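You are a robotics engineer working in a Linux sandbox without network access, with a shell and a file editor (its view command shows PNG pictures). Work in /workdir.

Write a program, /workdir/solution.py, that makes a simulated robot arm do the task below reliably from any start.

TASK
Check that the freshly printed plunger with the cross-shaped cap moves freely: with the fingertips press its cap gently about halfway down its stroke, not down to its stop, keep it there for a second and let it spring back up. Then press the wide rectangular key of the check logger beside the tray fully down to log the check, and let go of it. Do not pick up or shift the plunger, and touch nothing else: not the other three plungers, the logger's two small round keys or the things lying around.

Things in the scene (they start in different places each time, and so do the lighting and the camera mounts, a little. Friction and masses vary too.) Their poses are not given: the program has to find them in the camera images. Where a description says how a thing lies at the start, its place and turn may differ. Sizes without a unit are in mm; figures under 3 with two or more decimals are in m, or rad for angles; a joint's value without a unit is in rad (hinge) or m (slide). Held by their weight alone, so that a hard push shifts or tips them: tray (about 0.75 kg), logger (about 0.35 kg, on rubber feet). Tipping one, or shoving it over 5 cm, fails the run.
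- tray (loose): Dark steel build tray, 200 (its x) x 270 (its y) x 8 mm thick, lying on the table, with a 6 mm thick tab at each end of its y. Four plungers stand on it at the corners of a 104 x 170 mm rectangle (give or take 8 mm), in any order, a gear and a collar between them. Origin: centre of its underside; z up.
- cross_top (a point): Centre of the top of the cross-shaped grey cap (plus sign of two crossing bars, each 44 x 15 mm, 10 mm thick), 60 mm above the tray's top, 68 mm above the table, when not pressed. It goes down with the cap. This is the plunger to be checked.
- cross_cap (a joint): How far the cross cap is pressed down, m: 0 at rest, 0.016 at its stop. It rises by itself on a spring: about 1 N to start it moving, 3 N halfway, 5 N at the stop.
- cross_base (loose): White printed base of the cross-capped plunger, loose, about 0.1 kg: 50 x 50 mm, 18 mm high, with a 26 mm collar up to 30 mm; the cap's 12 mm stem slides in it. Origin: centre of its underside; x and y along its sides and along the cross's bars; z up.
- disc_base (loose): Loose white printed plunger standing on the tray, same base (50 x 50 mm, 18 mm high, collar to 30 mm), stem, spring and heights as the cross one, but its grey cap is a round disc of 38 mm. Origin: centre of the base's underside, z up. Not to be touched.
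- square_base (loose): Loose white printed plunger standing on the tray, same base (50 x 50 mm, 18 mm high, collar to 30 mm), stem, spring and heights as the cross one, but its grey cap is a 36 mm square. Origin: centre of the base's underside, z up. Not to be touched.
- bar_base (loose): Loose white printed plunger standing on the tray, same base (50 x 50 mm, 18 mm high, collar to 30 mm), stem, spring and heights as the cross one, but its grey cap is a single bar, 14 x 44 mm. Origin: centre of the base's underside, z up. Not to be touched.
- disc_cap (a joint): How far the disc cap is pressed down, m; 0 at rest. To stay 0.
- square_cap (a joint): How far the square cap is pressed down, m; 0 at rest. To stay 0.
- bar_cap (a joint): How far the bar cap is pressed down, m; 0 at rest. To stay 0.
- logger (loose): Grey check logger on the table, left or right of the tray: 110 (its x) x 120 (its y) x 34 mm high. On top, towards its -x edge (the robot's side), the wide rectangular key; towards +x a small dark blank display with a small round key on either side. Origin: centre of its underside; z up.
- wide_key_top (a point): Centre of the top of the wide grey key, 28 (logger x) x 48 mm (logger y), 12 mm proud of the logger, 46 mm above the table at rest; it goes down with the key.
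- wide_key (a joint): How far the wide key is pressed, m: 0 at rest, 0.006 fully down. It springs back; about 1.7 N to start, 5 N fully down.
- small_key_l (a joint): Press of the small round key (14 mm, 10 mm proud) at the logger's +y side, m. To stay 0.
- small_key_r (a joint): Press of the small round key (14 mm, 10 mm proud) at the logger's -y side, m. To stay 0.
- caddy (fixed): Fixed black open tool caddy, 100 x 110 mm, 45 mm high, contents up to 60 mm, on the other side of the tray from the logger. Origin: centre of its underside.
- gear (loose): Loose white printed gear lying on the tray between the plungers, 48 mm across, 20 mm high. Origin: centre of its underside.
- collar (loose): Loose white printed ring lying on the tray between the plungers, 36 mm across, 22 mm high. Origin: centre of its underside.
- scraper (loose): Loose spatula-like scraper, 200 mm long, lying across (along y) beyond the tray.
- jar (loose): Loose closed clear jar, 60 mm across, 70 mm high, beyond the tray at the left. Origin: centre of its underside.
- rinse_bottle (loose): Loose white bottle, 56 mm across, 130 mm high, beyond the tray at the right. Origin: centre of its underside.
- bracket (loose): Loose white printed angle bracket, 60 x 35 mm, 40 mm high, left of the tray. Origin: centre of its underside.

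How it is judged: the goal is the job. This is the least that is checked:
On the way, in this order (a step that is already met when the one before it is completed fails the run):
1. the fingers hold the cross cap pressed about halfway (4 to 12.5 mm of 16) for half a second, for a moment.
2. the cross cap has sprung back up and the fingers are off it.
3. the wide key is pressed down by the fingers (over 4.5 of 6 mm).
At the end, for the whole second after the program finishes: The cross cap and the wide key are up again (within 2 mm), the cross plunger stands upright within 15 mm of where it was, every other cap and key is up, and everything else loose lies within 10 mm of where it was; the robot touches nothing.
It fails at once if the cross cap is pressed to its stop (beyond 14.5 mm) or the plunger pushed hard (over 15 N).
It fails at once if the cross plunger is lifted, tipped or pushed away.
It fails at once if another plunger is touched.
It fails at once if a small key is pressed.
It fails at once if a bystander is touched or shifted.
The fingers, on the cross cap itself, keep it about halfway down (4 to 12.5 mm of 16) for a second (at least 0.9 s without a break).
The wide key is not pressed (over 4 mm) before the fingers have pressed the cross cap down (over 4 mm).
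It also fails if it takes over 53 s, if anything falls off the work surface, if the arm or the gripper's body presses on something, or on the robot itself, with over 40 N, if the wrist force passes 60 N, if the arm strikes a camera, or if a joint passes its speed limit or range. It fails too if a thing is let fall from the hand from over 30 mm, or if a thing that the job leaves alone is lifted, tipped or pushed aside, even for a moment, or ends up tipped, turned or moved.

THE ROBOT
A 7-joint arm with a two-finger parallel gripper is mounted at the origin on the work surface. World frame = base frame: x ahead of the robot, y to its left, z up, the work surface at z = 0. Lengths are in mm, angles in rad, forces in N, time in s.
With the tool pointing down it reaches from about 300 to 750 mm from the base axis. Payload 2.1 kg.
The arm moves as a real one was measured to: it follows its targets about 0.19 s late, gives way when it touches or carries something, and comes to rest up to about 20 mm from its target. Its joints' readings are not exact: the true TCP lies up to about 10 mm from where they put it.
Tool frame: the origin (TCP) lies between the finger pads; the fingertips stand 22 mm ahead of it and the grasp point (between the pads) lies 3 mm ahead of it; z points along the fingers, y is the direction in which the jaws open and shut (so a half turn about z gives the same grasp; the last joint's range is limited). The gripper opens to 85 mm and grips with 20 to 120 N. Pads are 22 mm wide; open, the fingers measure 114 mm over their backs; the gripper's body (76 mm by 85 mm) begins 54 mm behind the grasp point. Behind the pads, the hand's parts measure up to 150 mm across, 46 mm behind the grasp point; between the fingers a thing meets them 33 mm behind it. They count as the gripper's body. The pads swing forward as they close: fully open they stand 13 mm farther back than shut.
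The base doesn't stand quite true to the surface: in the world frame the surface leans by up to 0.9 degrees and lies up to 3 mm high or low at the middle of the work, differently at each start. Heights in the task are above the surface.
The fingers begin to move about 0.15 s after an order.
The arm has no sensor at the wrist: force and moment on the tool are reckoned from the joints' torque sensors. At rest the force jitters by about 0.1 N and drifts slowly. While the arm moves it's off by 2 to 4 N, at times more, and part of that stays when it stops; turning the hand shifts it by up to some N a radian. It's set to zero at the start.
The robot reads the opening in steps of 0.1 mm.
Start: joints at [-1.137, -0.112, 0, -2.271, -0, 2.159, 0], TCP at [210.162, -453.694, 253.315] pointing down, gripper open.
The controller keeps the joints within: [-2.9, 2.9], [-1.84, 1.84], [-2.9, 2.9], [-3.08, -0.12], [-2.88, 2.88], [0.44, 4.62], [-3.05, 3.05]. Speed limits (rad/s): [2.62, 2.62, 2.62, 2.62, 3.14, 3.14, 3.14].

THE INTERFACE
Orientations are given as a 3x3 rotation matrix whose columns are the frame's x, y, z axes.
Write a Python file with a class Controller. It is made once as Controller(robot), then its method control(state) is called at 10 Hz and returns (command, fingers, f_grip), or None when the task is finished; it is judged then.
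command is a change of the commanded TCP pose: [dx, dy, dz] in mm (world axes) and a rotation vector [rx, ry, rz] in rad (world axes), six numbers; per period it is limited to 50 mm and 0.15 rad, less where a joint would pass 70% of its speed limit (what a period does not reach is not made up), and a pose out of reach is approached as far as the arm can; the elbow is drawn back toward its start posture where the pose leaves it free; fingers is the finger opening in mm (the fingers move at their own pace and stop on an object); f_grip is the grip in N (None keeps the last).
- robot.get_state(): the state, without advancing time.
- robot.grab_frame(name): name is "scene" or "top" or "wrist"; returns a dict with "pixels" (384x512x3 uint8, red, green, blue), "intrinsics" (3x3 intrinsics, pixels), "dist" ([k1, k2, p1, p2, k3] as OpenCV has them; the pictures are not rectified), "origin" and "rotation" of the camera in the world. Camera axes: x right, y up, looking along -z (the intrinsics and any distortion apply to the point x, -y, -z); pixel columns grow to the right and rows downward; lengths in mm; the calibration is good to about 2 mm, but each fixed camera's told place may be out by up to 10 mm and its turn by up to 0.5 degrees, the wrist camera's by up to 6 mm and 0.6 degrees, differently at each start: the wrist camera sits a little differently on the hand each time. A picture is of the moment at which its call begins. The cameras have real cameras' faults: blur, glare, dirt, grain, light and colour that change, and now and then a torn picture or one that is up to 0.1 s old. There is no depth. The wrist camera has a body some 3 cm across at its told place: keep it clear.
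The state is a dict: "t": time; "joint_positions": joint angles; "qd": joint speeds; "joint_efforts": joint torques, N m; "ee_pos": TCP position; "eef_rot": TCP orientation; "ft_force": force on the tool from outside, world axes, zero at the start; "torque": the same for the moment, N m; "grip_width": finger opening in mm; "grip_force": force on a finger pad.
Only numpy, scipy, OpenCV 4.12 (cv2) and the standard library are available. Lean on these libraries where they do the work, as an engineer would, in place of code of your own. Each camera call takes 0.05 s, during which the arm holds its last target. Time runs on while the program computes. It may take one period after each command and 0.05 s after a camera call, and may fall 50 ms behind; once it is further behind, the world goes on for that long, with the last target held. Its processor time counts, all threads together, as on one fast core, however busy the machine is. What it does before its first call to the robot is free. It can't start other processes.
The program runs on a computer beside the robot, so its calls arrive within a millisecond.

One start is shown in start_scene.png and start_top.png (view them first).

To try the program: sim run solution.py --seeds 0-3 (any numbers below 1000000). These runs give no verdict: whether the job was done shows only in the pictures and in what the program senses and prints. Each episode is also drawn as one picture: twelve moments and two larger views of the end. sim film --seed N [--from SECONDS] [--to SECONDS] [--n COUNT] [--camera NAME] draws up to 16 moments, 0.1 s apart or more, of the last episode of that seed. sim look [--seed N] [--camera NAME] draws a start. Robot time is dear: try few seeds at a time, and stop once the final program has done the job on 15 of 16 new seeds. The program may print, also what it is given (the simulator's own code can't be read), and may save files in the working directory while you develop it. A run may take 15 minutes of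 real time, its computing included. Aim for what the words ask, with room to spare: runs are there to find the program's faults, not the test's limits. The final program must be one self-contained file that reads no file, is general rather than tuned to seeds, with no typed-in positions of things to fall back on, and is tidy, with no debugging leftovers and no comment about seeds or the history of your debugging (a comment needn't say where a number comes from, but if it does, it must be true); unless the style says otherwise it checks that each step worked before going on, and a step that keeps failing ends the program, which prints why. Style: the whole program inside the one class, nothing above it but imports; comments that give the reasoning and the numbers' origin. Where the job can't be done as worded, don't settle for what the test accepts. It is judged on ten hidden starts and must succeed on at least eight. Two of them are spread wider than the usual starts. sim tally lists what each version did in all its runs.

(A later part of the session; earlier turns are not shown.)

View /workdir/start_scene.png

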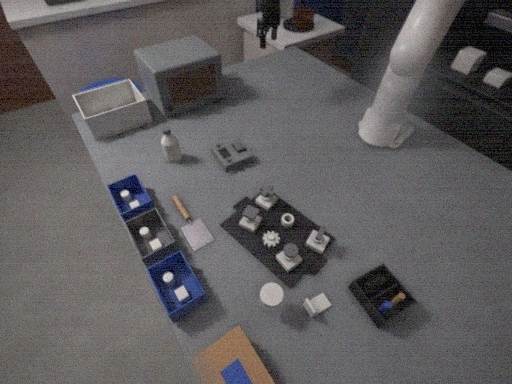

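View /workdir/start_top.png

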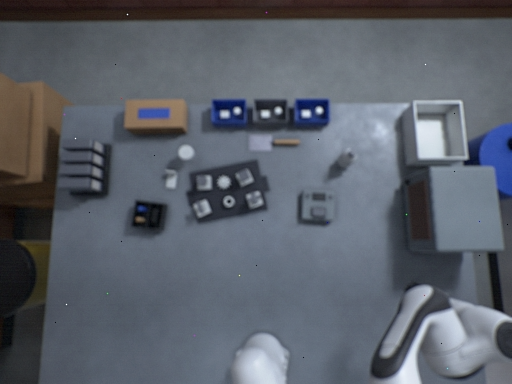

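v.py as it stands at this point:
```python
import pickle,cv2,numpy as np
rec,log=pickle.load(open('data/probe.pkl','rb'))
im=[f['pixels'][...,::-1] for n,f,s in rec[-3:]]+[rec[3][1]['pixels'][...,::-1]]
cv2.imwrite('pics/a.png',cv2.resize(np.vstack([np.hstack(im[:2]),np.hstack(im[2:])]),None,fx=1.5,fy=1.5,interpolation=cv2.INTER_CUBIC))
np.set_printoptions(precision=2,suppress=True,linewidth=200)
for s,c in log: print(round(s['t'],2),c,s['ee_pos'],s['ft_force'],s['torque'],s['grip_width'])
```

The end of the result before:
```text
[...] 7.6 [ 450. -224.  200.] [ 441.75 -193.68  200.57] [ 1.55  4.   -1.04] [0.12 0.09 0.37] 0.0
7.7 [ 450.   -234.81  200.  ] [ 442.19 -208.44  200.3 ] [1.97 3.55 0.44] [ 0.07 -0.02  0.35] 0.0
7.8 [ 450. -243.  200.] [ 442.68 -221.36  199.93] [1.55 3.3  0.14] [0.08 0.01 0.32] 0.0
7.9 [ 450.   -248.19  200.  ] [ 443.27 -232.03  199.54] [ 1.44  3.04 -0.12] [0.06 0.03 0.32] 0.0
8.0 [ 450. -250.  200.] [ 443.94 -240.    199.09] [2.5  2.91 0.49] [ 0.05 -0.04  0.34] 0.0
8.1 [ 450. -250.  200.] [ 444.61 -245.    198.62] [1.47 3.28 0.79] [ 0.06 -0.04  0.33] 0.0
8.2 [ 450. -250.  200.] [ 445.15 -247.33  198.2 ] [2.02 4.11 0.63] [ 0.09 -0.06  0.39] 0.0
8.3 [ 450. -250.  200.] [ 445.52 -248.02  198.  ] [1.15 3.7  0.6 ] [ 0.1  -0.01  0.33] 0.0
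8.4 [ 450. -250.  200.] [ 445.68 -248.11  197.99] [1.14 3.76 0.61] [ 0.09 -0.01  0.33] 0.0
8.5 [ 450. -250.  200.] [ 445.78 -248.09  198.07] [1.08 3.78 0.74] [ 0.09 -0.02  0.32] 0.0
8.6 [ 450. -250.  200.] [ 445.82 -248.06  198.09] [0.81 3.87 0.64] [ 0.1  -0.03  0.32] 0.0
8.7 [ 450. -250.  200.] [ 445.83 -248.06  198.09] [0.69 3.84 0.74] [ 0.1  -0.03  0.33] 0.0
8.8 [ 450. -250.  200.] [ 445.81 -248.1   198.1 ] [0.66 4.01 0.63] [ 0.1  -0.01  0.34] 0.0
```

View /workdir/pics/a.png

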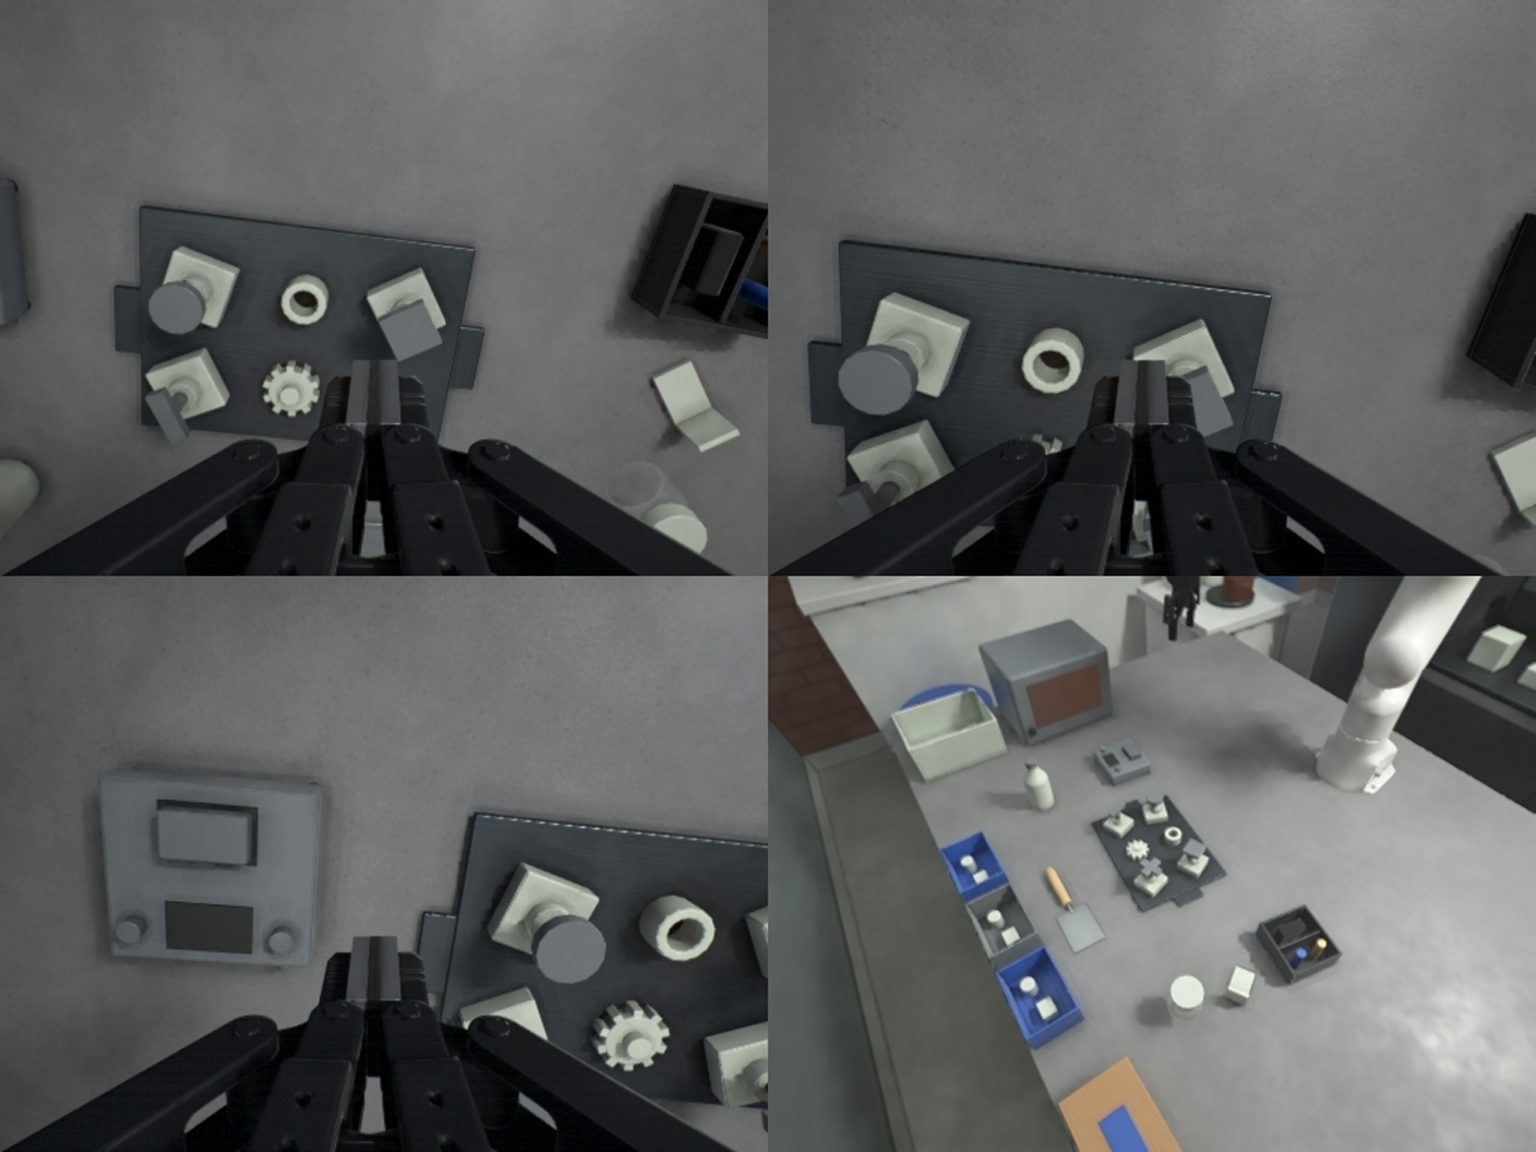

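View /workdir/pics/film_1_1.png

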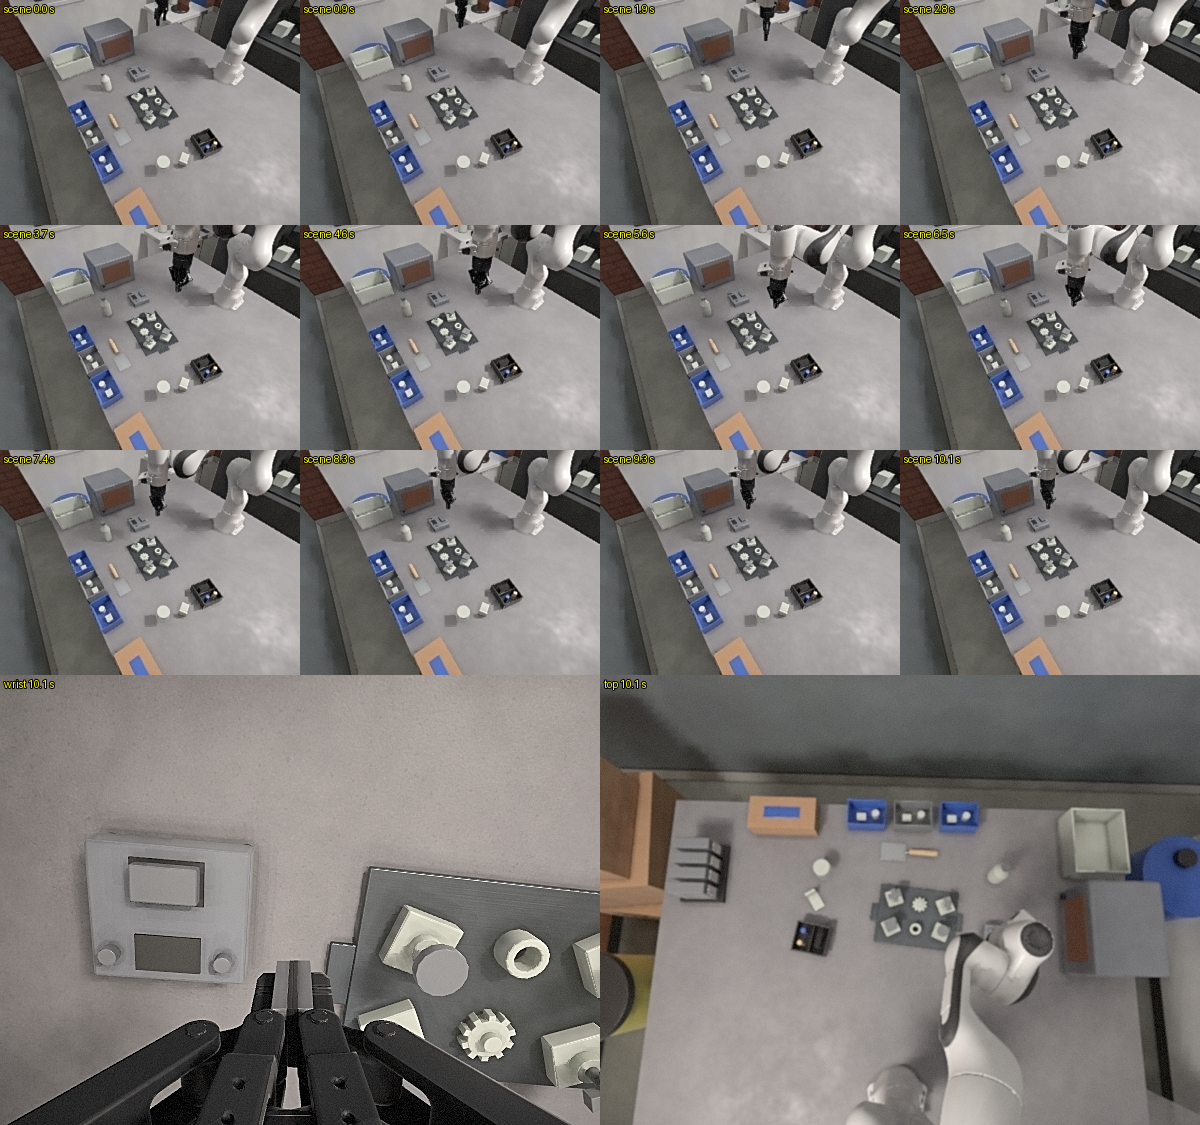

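```bash
cd /workdir; for s in 3 4 5 6 7 8 9 10 11 12 13 14; do for c in top wrist; do p=$(sim look --seed $s --camera $c | awk '{print $2}'); cp $p data/look_${c}_$s.png; done; done
python3 - <<'E'
import cv2,numpy as np
for c in ['top','wrist']:
    im=[cv2.imread(f'data/look_{c}_{s}.png') for s in range(3,15)]
    cv2.imwrite(f'pics/{c}.png',np.vstack([np.hstack(im[i:i+3]) for i in range(0,12,3)]))
import pickle
rec,log=pickle.load(open('data/probe.pkl','rb'))
np.set_printoptions(precision=4,suppress=True)
for n,f,s in rec:
    if n=='wrist': print((f['origin']-s['ee_pos'])@s['eef_rot'],(s['eef_rot'].T@f['rotation']).ravel())
E
```

View /workdir/pics/top.png

View /workdir/pics/wrist.png

```text
[ -77.3177    1.8216 -120.2194] [ 0.0008 -0.9539 -0.3002 -1.     -0.0007 -0.0006  0.0004  0.3002 -0.9539]
[ -77.3007    1.6999 -120.1948] [ 0.002  -0.9539 -0.3002 -1.     -0.0017 -0.0012  0.0006  0.3003 -0.9539]
[ -77.3157    1.8181 -120.1937] [ 0.0008 -0.9539 -0.3001 -1.     -0.0007 -0.0006  0.0003  0.3001 -0.9539]
[ -77.3133    1.8124 -120.2194] [ 0.0008 -0.9539 -0.3002 -1.     -0.0007 -0.0006  0.0003  0.3002 -0.9539]
```

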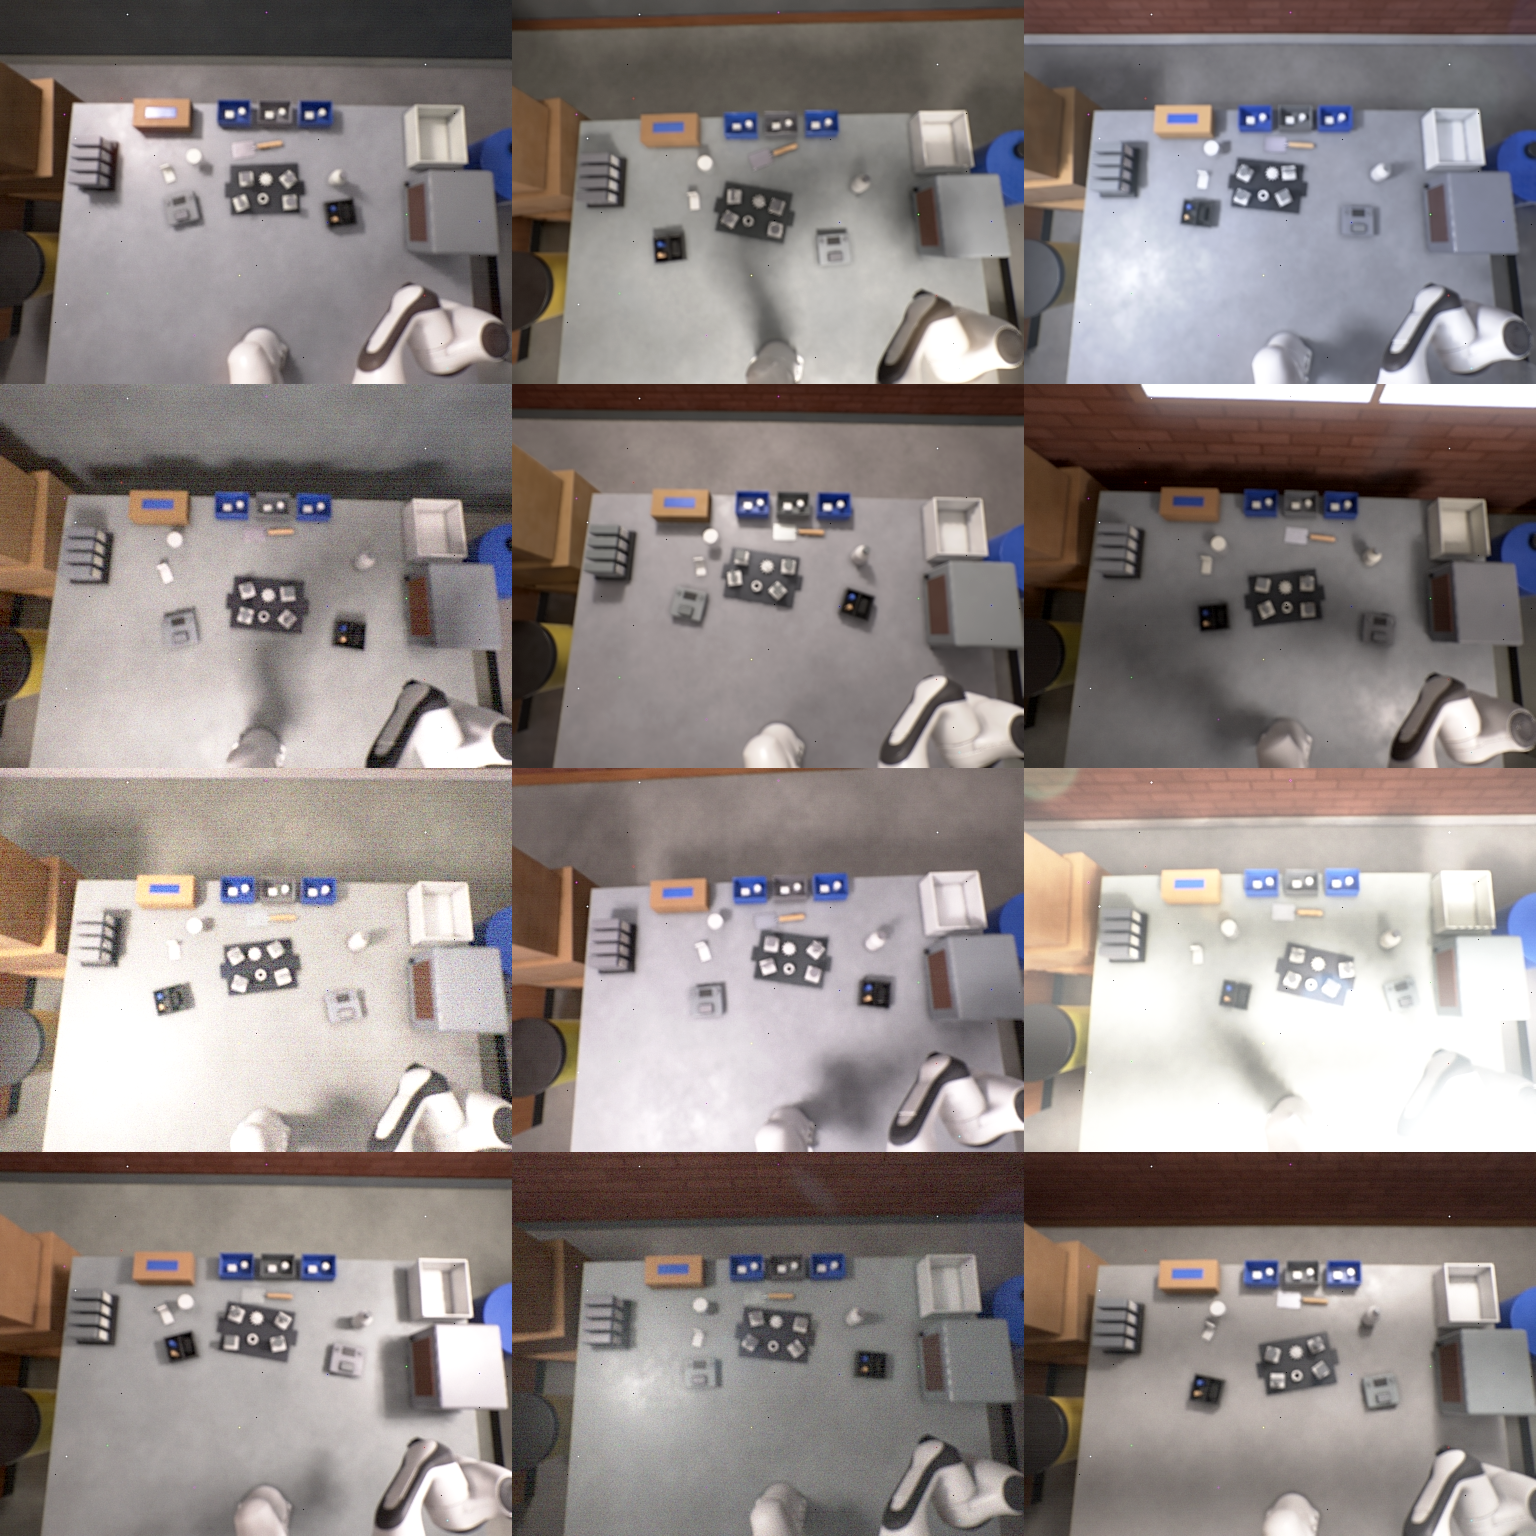

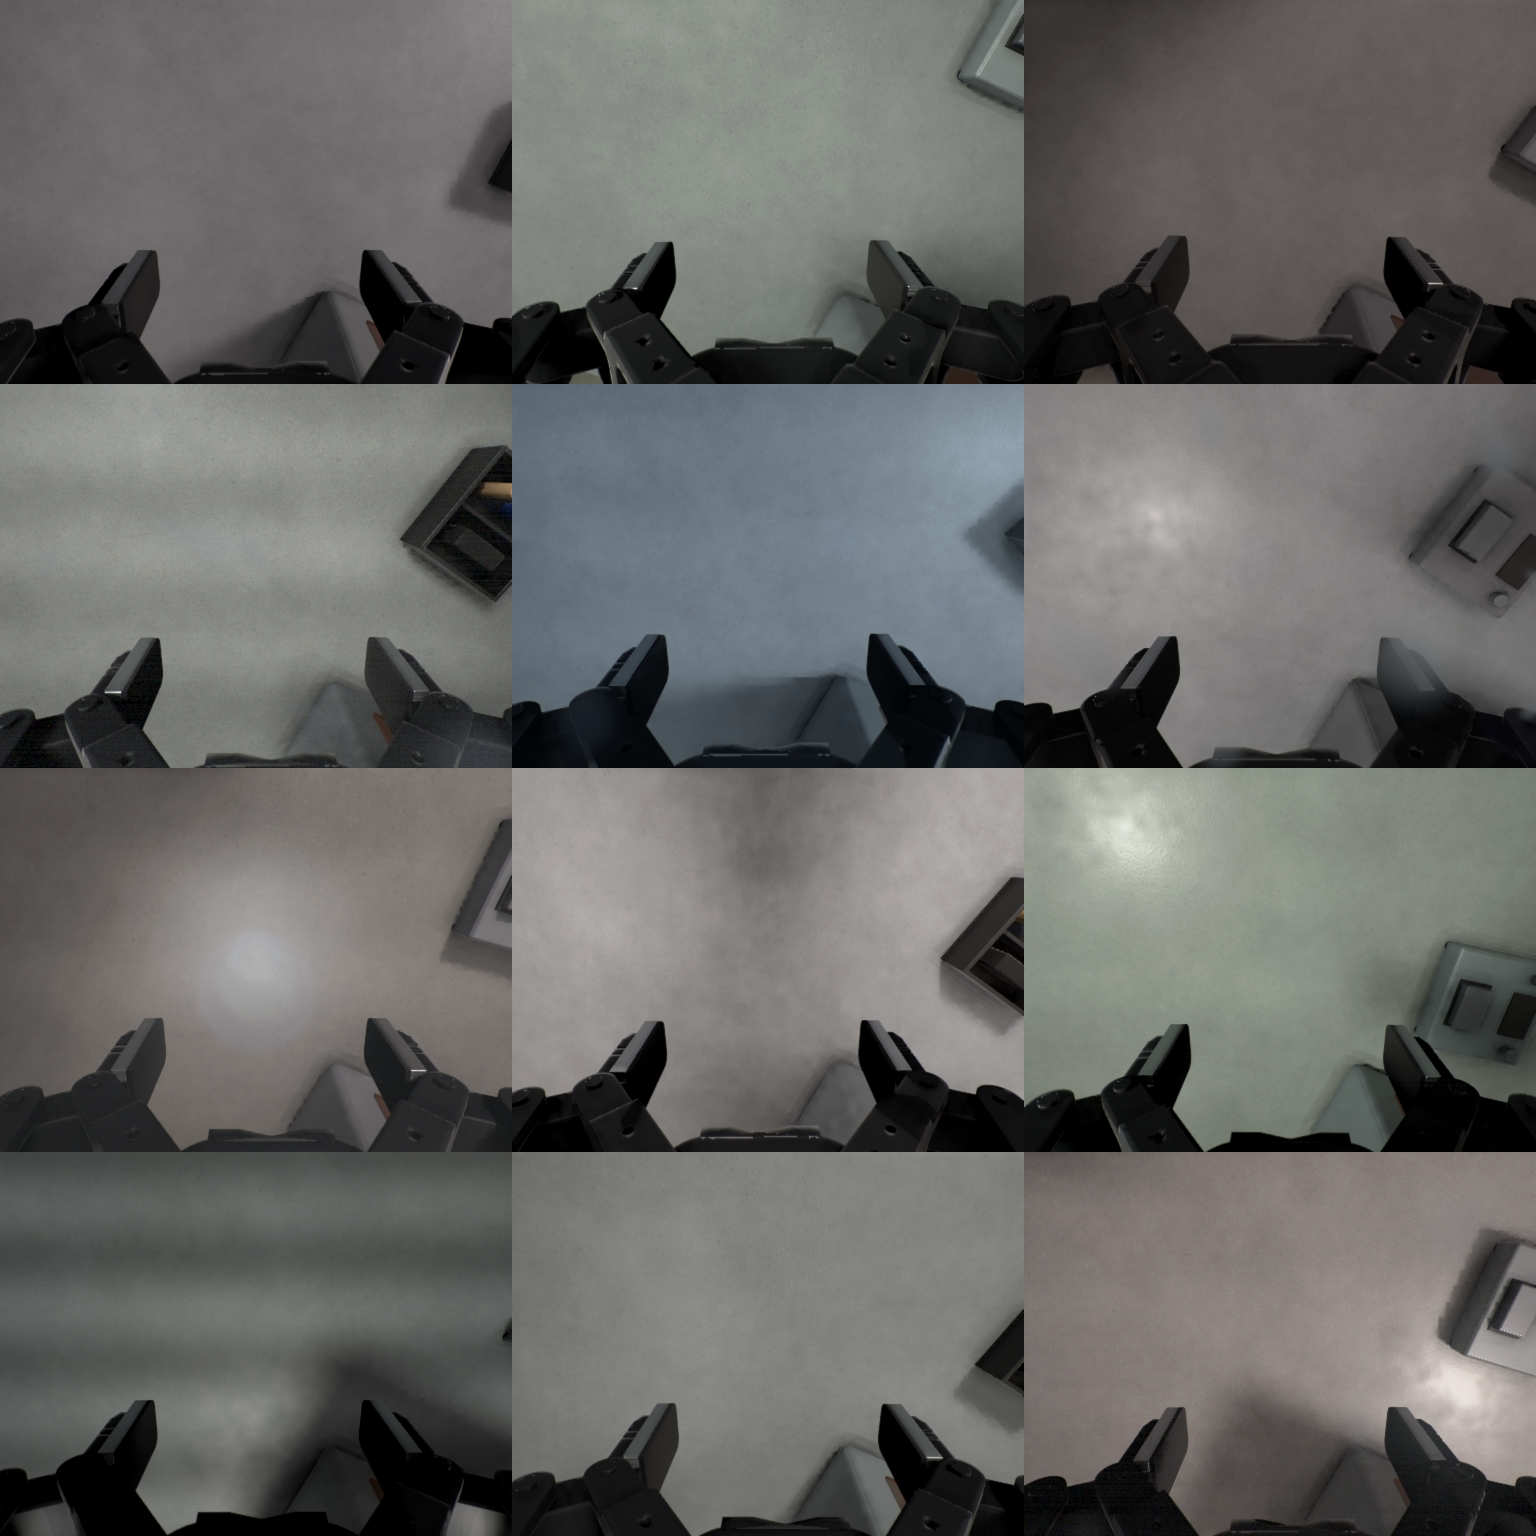

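```bash
cd /workdir; cat > v.py <<'E'
import pickle,cv2,numpy as np
rec,log=pickle.load(open('data/probe.pkl','rb'))
def proj(f,P):
    c=(P-f['origin'])@f['rotation']*[1,-1,-1]
    return cv2.projectPoints(c.reshape(-1,3),np.zeros(3),np.zeros(3),f['intrinsics'],f['dist'])[0].reshape(P.shape[:-1]+(2,))
f=rec[-1][1]
xs=np.arange(370,530,.2);ys=np.arange(-400,-240,.2)
out=[]
for z in (34,46):
    X,Y=np.meshgrid(xs,ys,indexing='ij');uv=proj(f,np.dstack([X,Y,X*0+z])).astype('f4')
    out.append(cv2.remap(f['pixels'][...,::-1],uv[...,0],uv[...,1],cv2.INTER_CUBIC))
a=cv2.convertScaleAbs(np.hstack(out),alpha=1.8)
s=rec[-1][2]
tip=np.array([[x,y,z] for x,y,z in [(-11,-7,22),(-11,7,22),(11,7,22),(-11,7,-15),(-11,-7,-15)]])
print(proj(f,tip@s['eef_rot'].T+s['ee_pos']))
b=cv2.resize(f['pixels'][220:320,200:300,::-1],None,fx=8,fy=8,interpolation=cv2.INTER_CUBIC)
f0,s=rec[5][1:]
tip=np.array([[x,y,z] for x,y,z in [(-11,-42.5,9),(-11,42.5,9),(11,42.5,9),(-11,49.5,9),(-11,42.5,-28)]])
print(proj(f0,tip@s['eef_rot'].T+s['ee_pos']))
c=cv2.resize(f0['pixels'][235:335,80:180,::-1],None,fx=8,fy=8,interpolation=cv2.INTER_CUBIC)
cv2.imwrite('pics/a.png',np.vstack([a,cv2.convertScaleAbs(np.hstack([b,c]),alpha=2)]))
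E
python3 v.py
```

View /workdir/pics/a.png

```text
[[274.57990469 231.32415975]
 [244.11639297 231.34065906]
 [244.59329581 273.4161261 ]
 [240.81748492 275.83830535]
 [280.26941278 275.82447076]]
[[360.49362609 244.53485559]
 [159.06066457 244.63173706]
 [163.22092733 289.72750779]
 [142.40316717 244.68189827]
 [127.16113665 298.89662308]]
```

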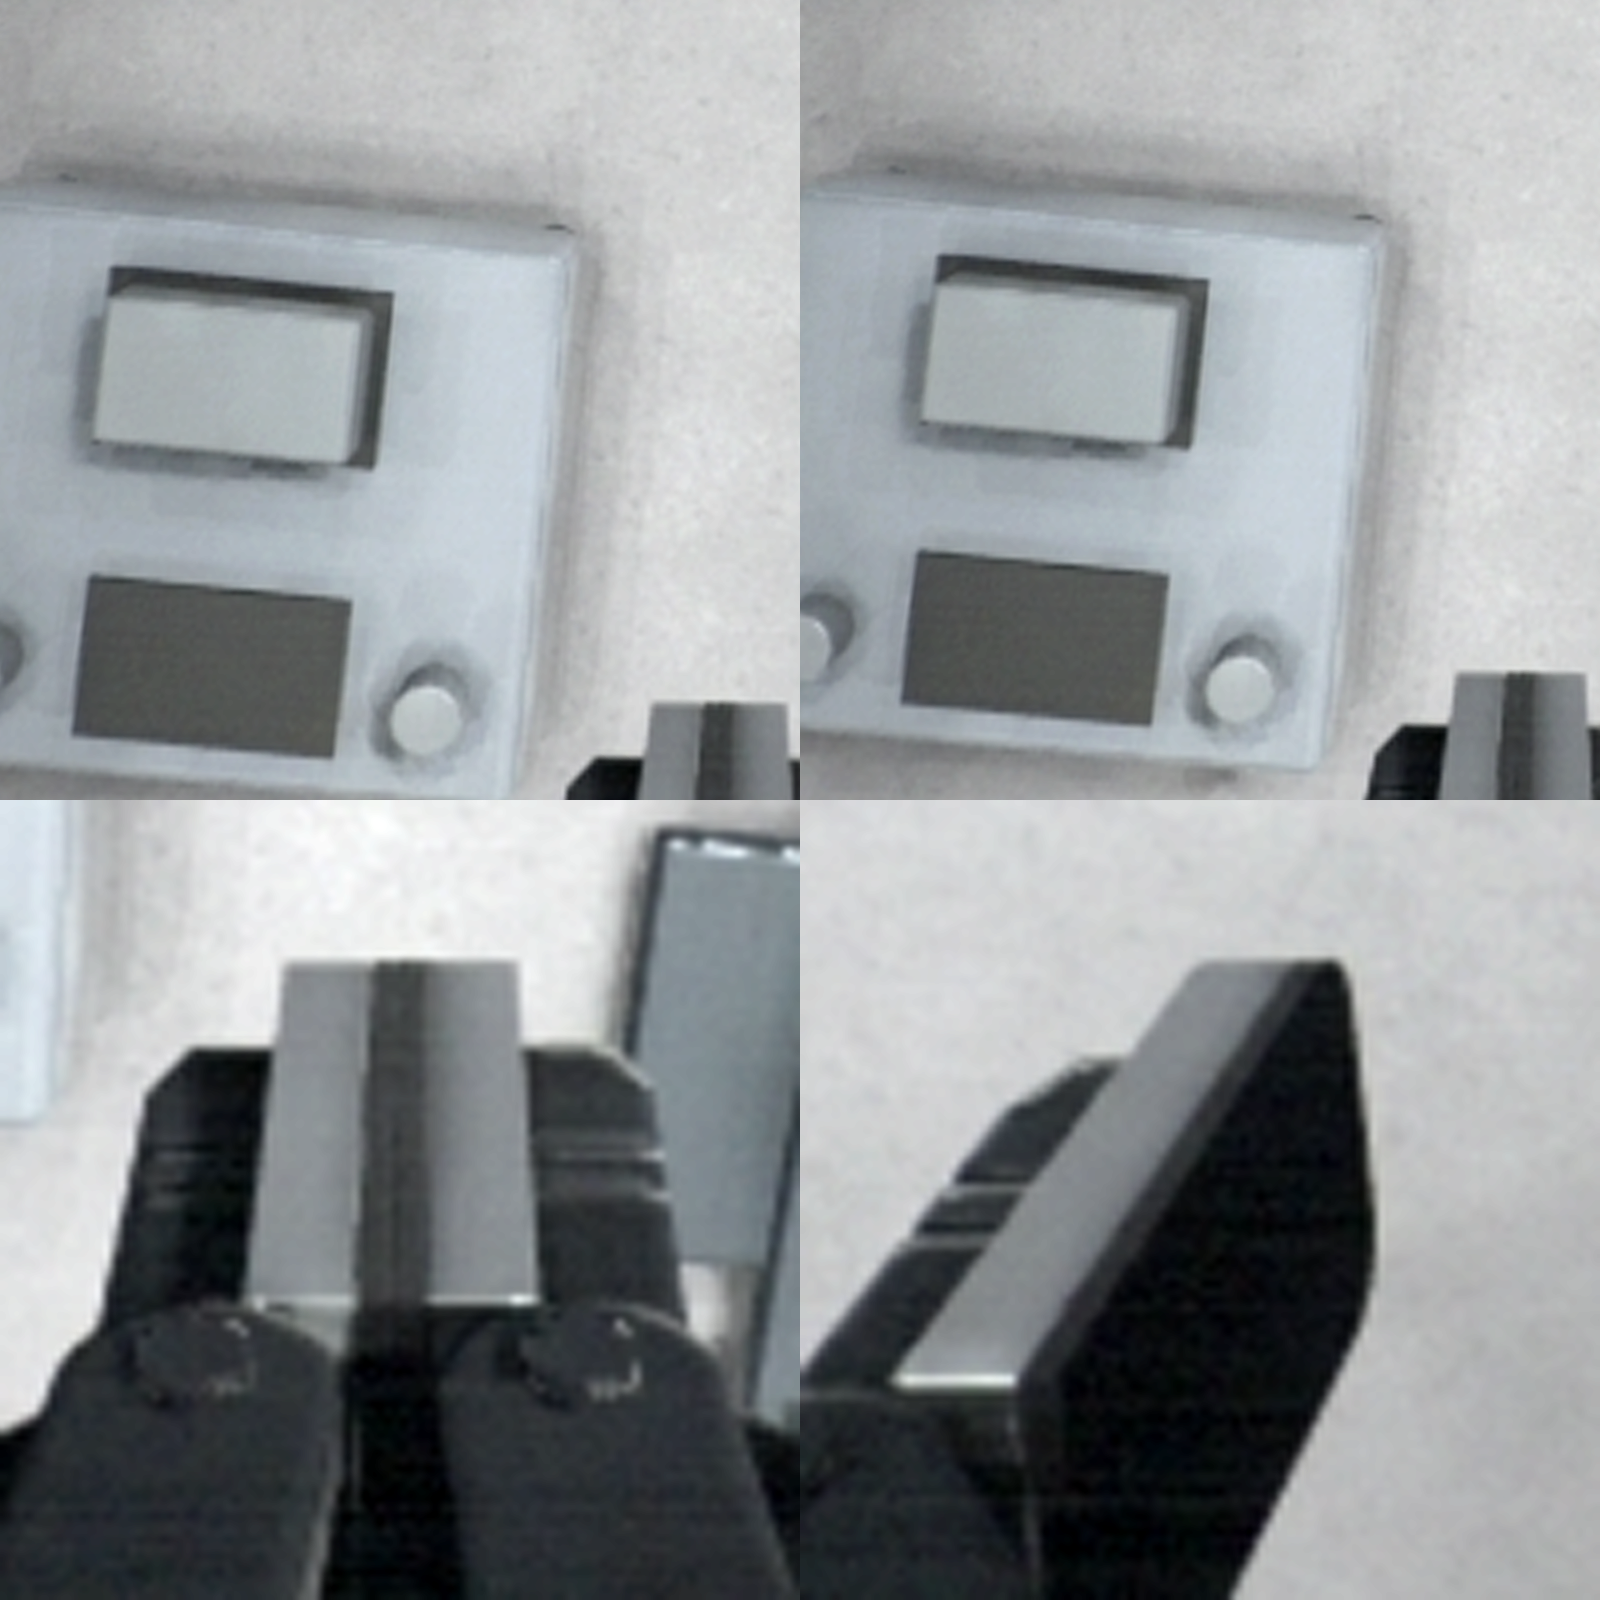

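```bash
cd /workdir; cat > core.py <<'E'
import cv2
import numpy as np
from scipy.ndimage import map_coordinates
from scipy.optimize import linear_sum_assignment, minimize
from scipy.spatial.transform import Rotation


class Controller:
    def __init__(self, robot):
        cv2.setNumThreads(1)
        self.robot = robot
        self.jaws = 85.0
        self.mount = np.zeros(3)
        self.steps = self.job()

    def control(self, state):
        self.state = state
        c = next(self.steps, None)
        return None if c is None else (c, self.jaws, 20.0)

    @staticmethod
    def turn(yaw):
        return Rotation.from_euler("z", yaw).as_matrix()

    def move(self, pos, yaw, speed=300.0, rest=5):
        shift = pos - self.state["ee_pos"]
        goal = self.turn(yaw) @ np.diag([1.0, -1.0, -1.0])
        spin = Rotation.from_matrix(goal @ self.state["eef_rot"].T).as_rotvec()
        n = int(np.ceil(10 * max(np.linalg.norm(shift) / speed + 0.3, np.linalg.norm(spin) / 0.7)))
        for share in np.diff(0.5 - 0.5 * np.cos(np.linspace(0, np.pi, n + 1))):
            yield share * np.r_[shift, spin]
        for _ in range(rest):
            yield np.zeros(6)

    def look(self, name, count=3):
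        frames = [self.robot.grab_frame(name) for _ in range(count)]
        view = dict(frames[-1])
        view["grey"] = np.median([f["pixels"].mean(axis=2, dtype=np.float32) for f in frames], axis=0)
        if name == "wrist":
            view["origin"] = view["origin"] + self.state["eef_rot"] @ self.mount
        return view

    @staticmethod
    def project(view, points):
        cam = (points - view["origin"]) @ view["rotation"]
        x, y = -cam[..., 0] / cam[..., 2], cam[..., 1] / cam[..., 2]
        k1, k2, p1, p2, k3 = view["dist"]
        r2 = x * x + y * y
        gain = 1 + r2 * (k1 + r2 * (k2 + r2 * k3))
        k = view["intrinsics"]
        u = x * gain + 2 * p1 * x * y + p2 * (r2 + 2 * x * x)
        v = y * gain + 2 * p2 * x * y + p1 * (r2 + 2 * y * y)
        return np.stack([k[0, 0] * u + k[0, 2], k[1, 1] * v + k[1, 2]], axis=-1)

    def plan(self, view, centre, half, z, step):
        """Resample a picture onto the level plane z: rows run along world y, columns along x."""
        ticks = np.arange(-round(half / step), round(half / step) + 1) * step
        x, y = np.meshgrid(centre[0] + ticks, centre[1] + ticks)
        uv = self.project(view, np.dstack([x, y, np.full_like(x, z)])).astype(np.float32)
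        return cv2.remap(view["grey"], uv, None, cv2.INTER_LINEAR, borderMode=cv2.BORDER_REPLICATE)

    def match(self, view, centre, half, z, patches, yaws, step=3.0):
        image = self.plan(view, centre, half, z, step)
        image = np.log(cv2.GaussianBlur(image, (0, 0), 1.0) + 10)
        n = int(np.hypot(*patches[0][2:4]) / 2 / step) + 1
        x, y = np.meshgrid(*[np.arange(-n, n + 1) * step] * 2)
        best = (-1.0,)
        for yaw in yaws:
            u, v = x * np.cos(yaw) + y * np.sin(yaw), y * np.cos(yaw) - x * np.sin(yaw)
            inside = [(abs(u - cx) < sx / 2) & (abs(v - cy) < sy / 2) for cx, cy, sx, sy, _ in patches]
            shade = np.zeros(x.shape, np.float32)
            for area, patch in zip(inside, patches):
                shade[area] = patch[4]
            mask = inside[0].astype(np.float32)
            shade = cv2.GaussianBlur(shade * mask, (0, 0), 1.5) / (cv2.GaussianBlur(mask, (0, 0), 1.5) + 1e-6)
            score = cv2.matchTemplate(image, shade, cv2.TM_CCOEFF_NORMED, mask=mask)
            score[~(score <= 1)] = 0
            _, top, _, at = cv2.minMaxLoc(score)
            if top > best[0]:
                best = (top, centre + (np.array(at) - (len(score) - 1) / 2) * step, yaw)
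        return best

    TRAY = [(0, 0, 236, 306, 0.8), (0, 0, 200, 270, 0.0), (0, 0, 140, 36, 0.45)] + [
        (x, y, 52, 52, 0.75) for x in (-52, 52) for y in (-85, 85)]
    PANEL = [(0, 0, 116, 104, 1.0), (-26, 0, 36, 56, 0.0), (-26, 0, 28, 48, 1.0), (34, 0, 32, 52, 0.0)]

    def survey(self, view):
        tray = self.match(view, np.array([525.0, 0.0]), 400, 15, self.TRAY, np.radians(np.arange(-90, 90, 6)),5.0)
        sides = [self.match(view, tray[1] + [-40, side * 300], 220, 36, self.PANEL, np.radians(np.arange(-48, 49, 8)))
                 for side in (-1, 1)]
        return tray, sorted(sides, key=lambda s: -s[0])
E
cat > t1.py <<'E'
import pickle,cv2,numpy as np,time
from core import Controller
rec,log=pickle.load(open('data/probe.pkl','rb'))
Controller.job=lambda s:None
c=Controller(None);v=dict(rec[0][1]);ims=[]
for s in range(3,15):
    im=cv2.imread(f'data/look_top_{s}.png');v['grey']=im.mean(2,dtype='f4')
    t=time.time();tr,sd=c.survey(v);print(s,round(time.time()-t,2),[(round(a,2),b.round(),round(y,2)) for a,b,y in [tr]+sd])
    for k,col in ((tr,(0,255,0)),(sd[0],(0,0,255))):
        cv2.circle(im,tuple(c.project(v,np.r_[k[1],20]).astype(int)),4,col,-1)
    ims.append(im[100:300])
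cv2.imwrite('pics/a.png',np.vstack([np.hstack(ims[i:i+3]) for i in range(0,12,3)]))
E
python3 t1.py
```

View /workdir/pics/a.png

```text
3 0.23 [(0.72, array([615., -10.]), np.float64(0.0)), (0.85, array([653., 227.]), np.float64(-0.28)), (0.7, array([ 467., -331.]), np.float64(0.28))]
4 0.22 [(0.75, array([525.,  75.]), np.float64(-0.21)), (0.84, array([ 389., -222.]), np.float64(0.14)), (0.64, array([344., 315.]), np.float64(0.84))]
5 0.21 [(0.64, array([630.,  80.]), np.float64(-0.1)), (0.93, array([ 494., -268.]), np.float64(0.0)), (0.71, array([731., 248.]), np.float64(-0.28))]
6 0.21 [(0.67, array([495., -20.]), np.float64(-0.1)), (0.9, array([395., 298.]), np.float64(0.28)), (0.7, array([ 326., -380.]), np.float64(0.7))]
7 0.21 [(0.52, array([575., 100.]), np.float64(1.36)), (0.71, array([406., 373.]), np.float64(-0.84)), (0.69, array([481., -59.]), np.float64(0.84))]
8 0.2 [(0.75, array([525.,   0.]), np.float64(0.1)), (0.86, array([ 404., -342.]), np.float64(-0.14)), (0.72, array([386., 231.]), np.float64(0.28))]
9 0.21 [(0.76, array([580.,  15.]), np.float64(0.21)), (0.94, array([ 429., -303.]), np.float64(0.14)), (0.66, array([681., 213.]), np.float64(-0.14))]
10 0.21 [(0.75, array([610., -65.]), np.float64(-0.1)), (0.86, array([441., 250.]), np.float64(0.14)), (0.69, array([ 699., -458.]), np.float64(0.7))]
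11 0.2 [(0.49, array([ 555., -110.]), np.float64(-0.21)), (0.85, array([ 479., -440.]), np.float64(0.28)), (0.68, array([413., 253.]), np.float64(-0.84))]
12 0.2 [(0.71, array([655.,  25.]), np.float64(-0.1)), (0.73, array([ 663., -293.]), np.float64(-0.84)), (0.71, array([531., 259.]), np.float64(0.42))]
13 0.2 [(0.75, array([640.,  -5.]), np.float64(-0.1)), (0.84, array([708., 211.]), np.float64(0.84)), (0.68, array([ 672., -380.]), np.float64(0.28))]
14 0.19 [(0.74, array([535., -40.]), np.float64(0.21)), (0.82, array([ 636., -292.]), np.float64(-0.28)), (0.64, array([360., 278.]), np.float64(-0.14))]
```

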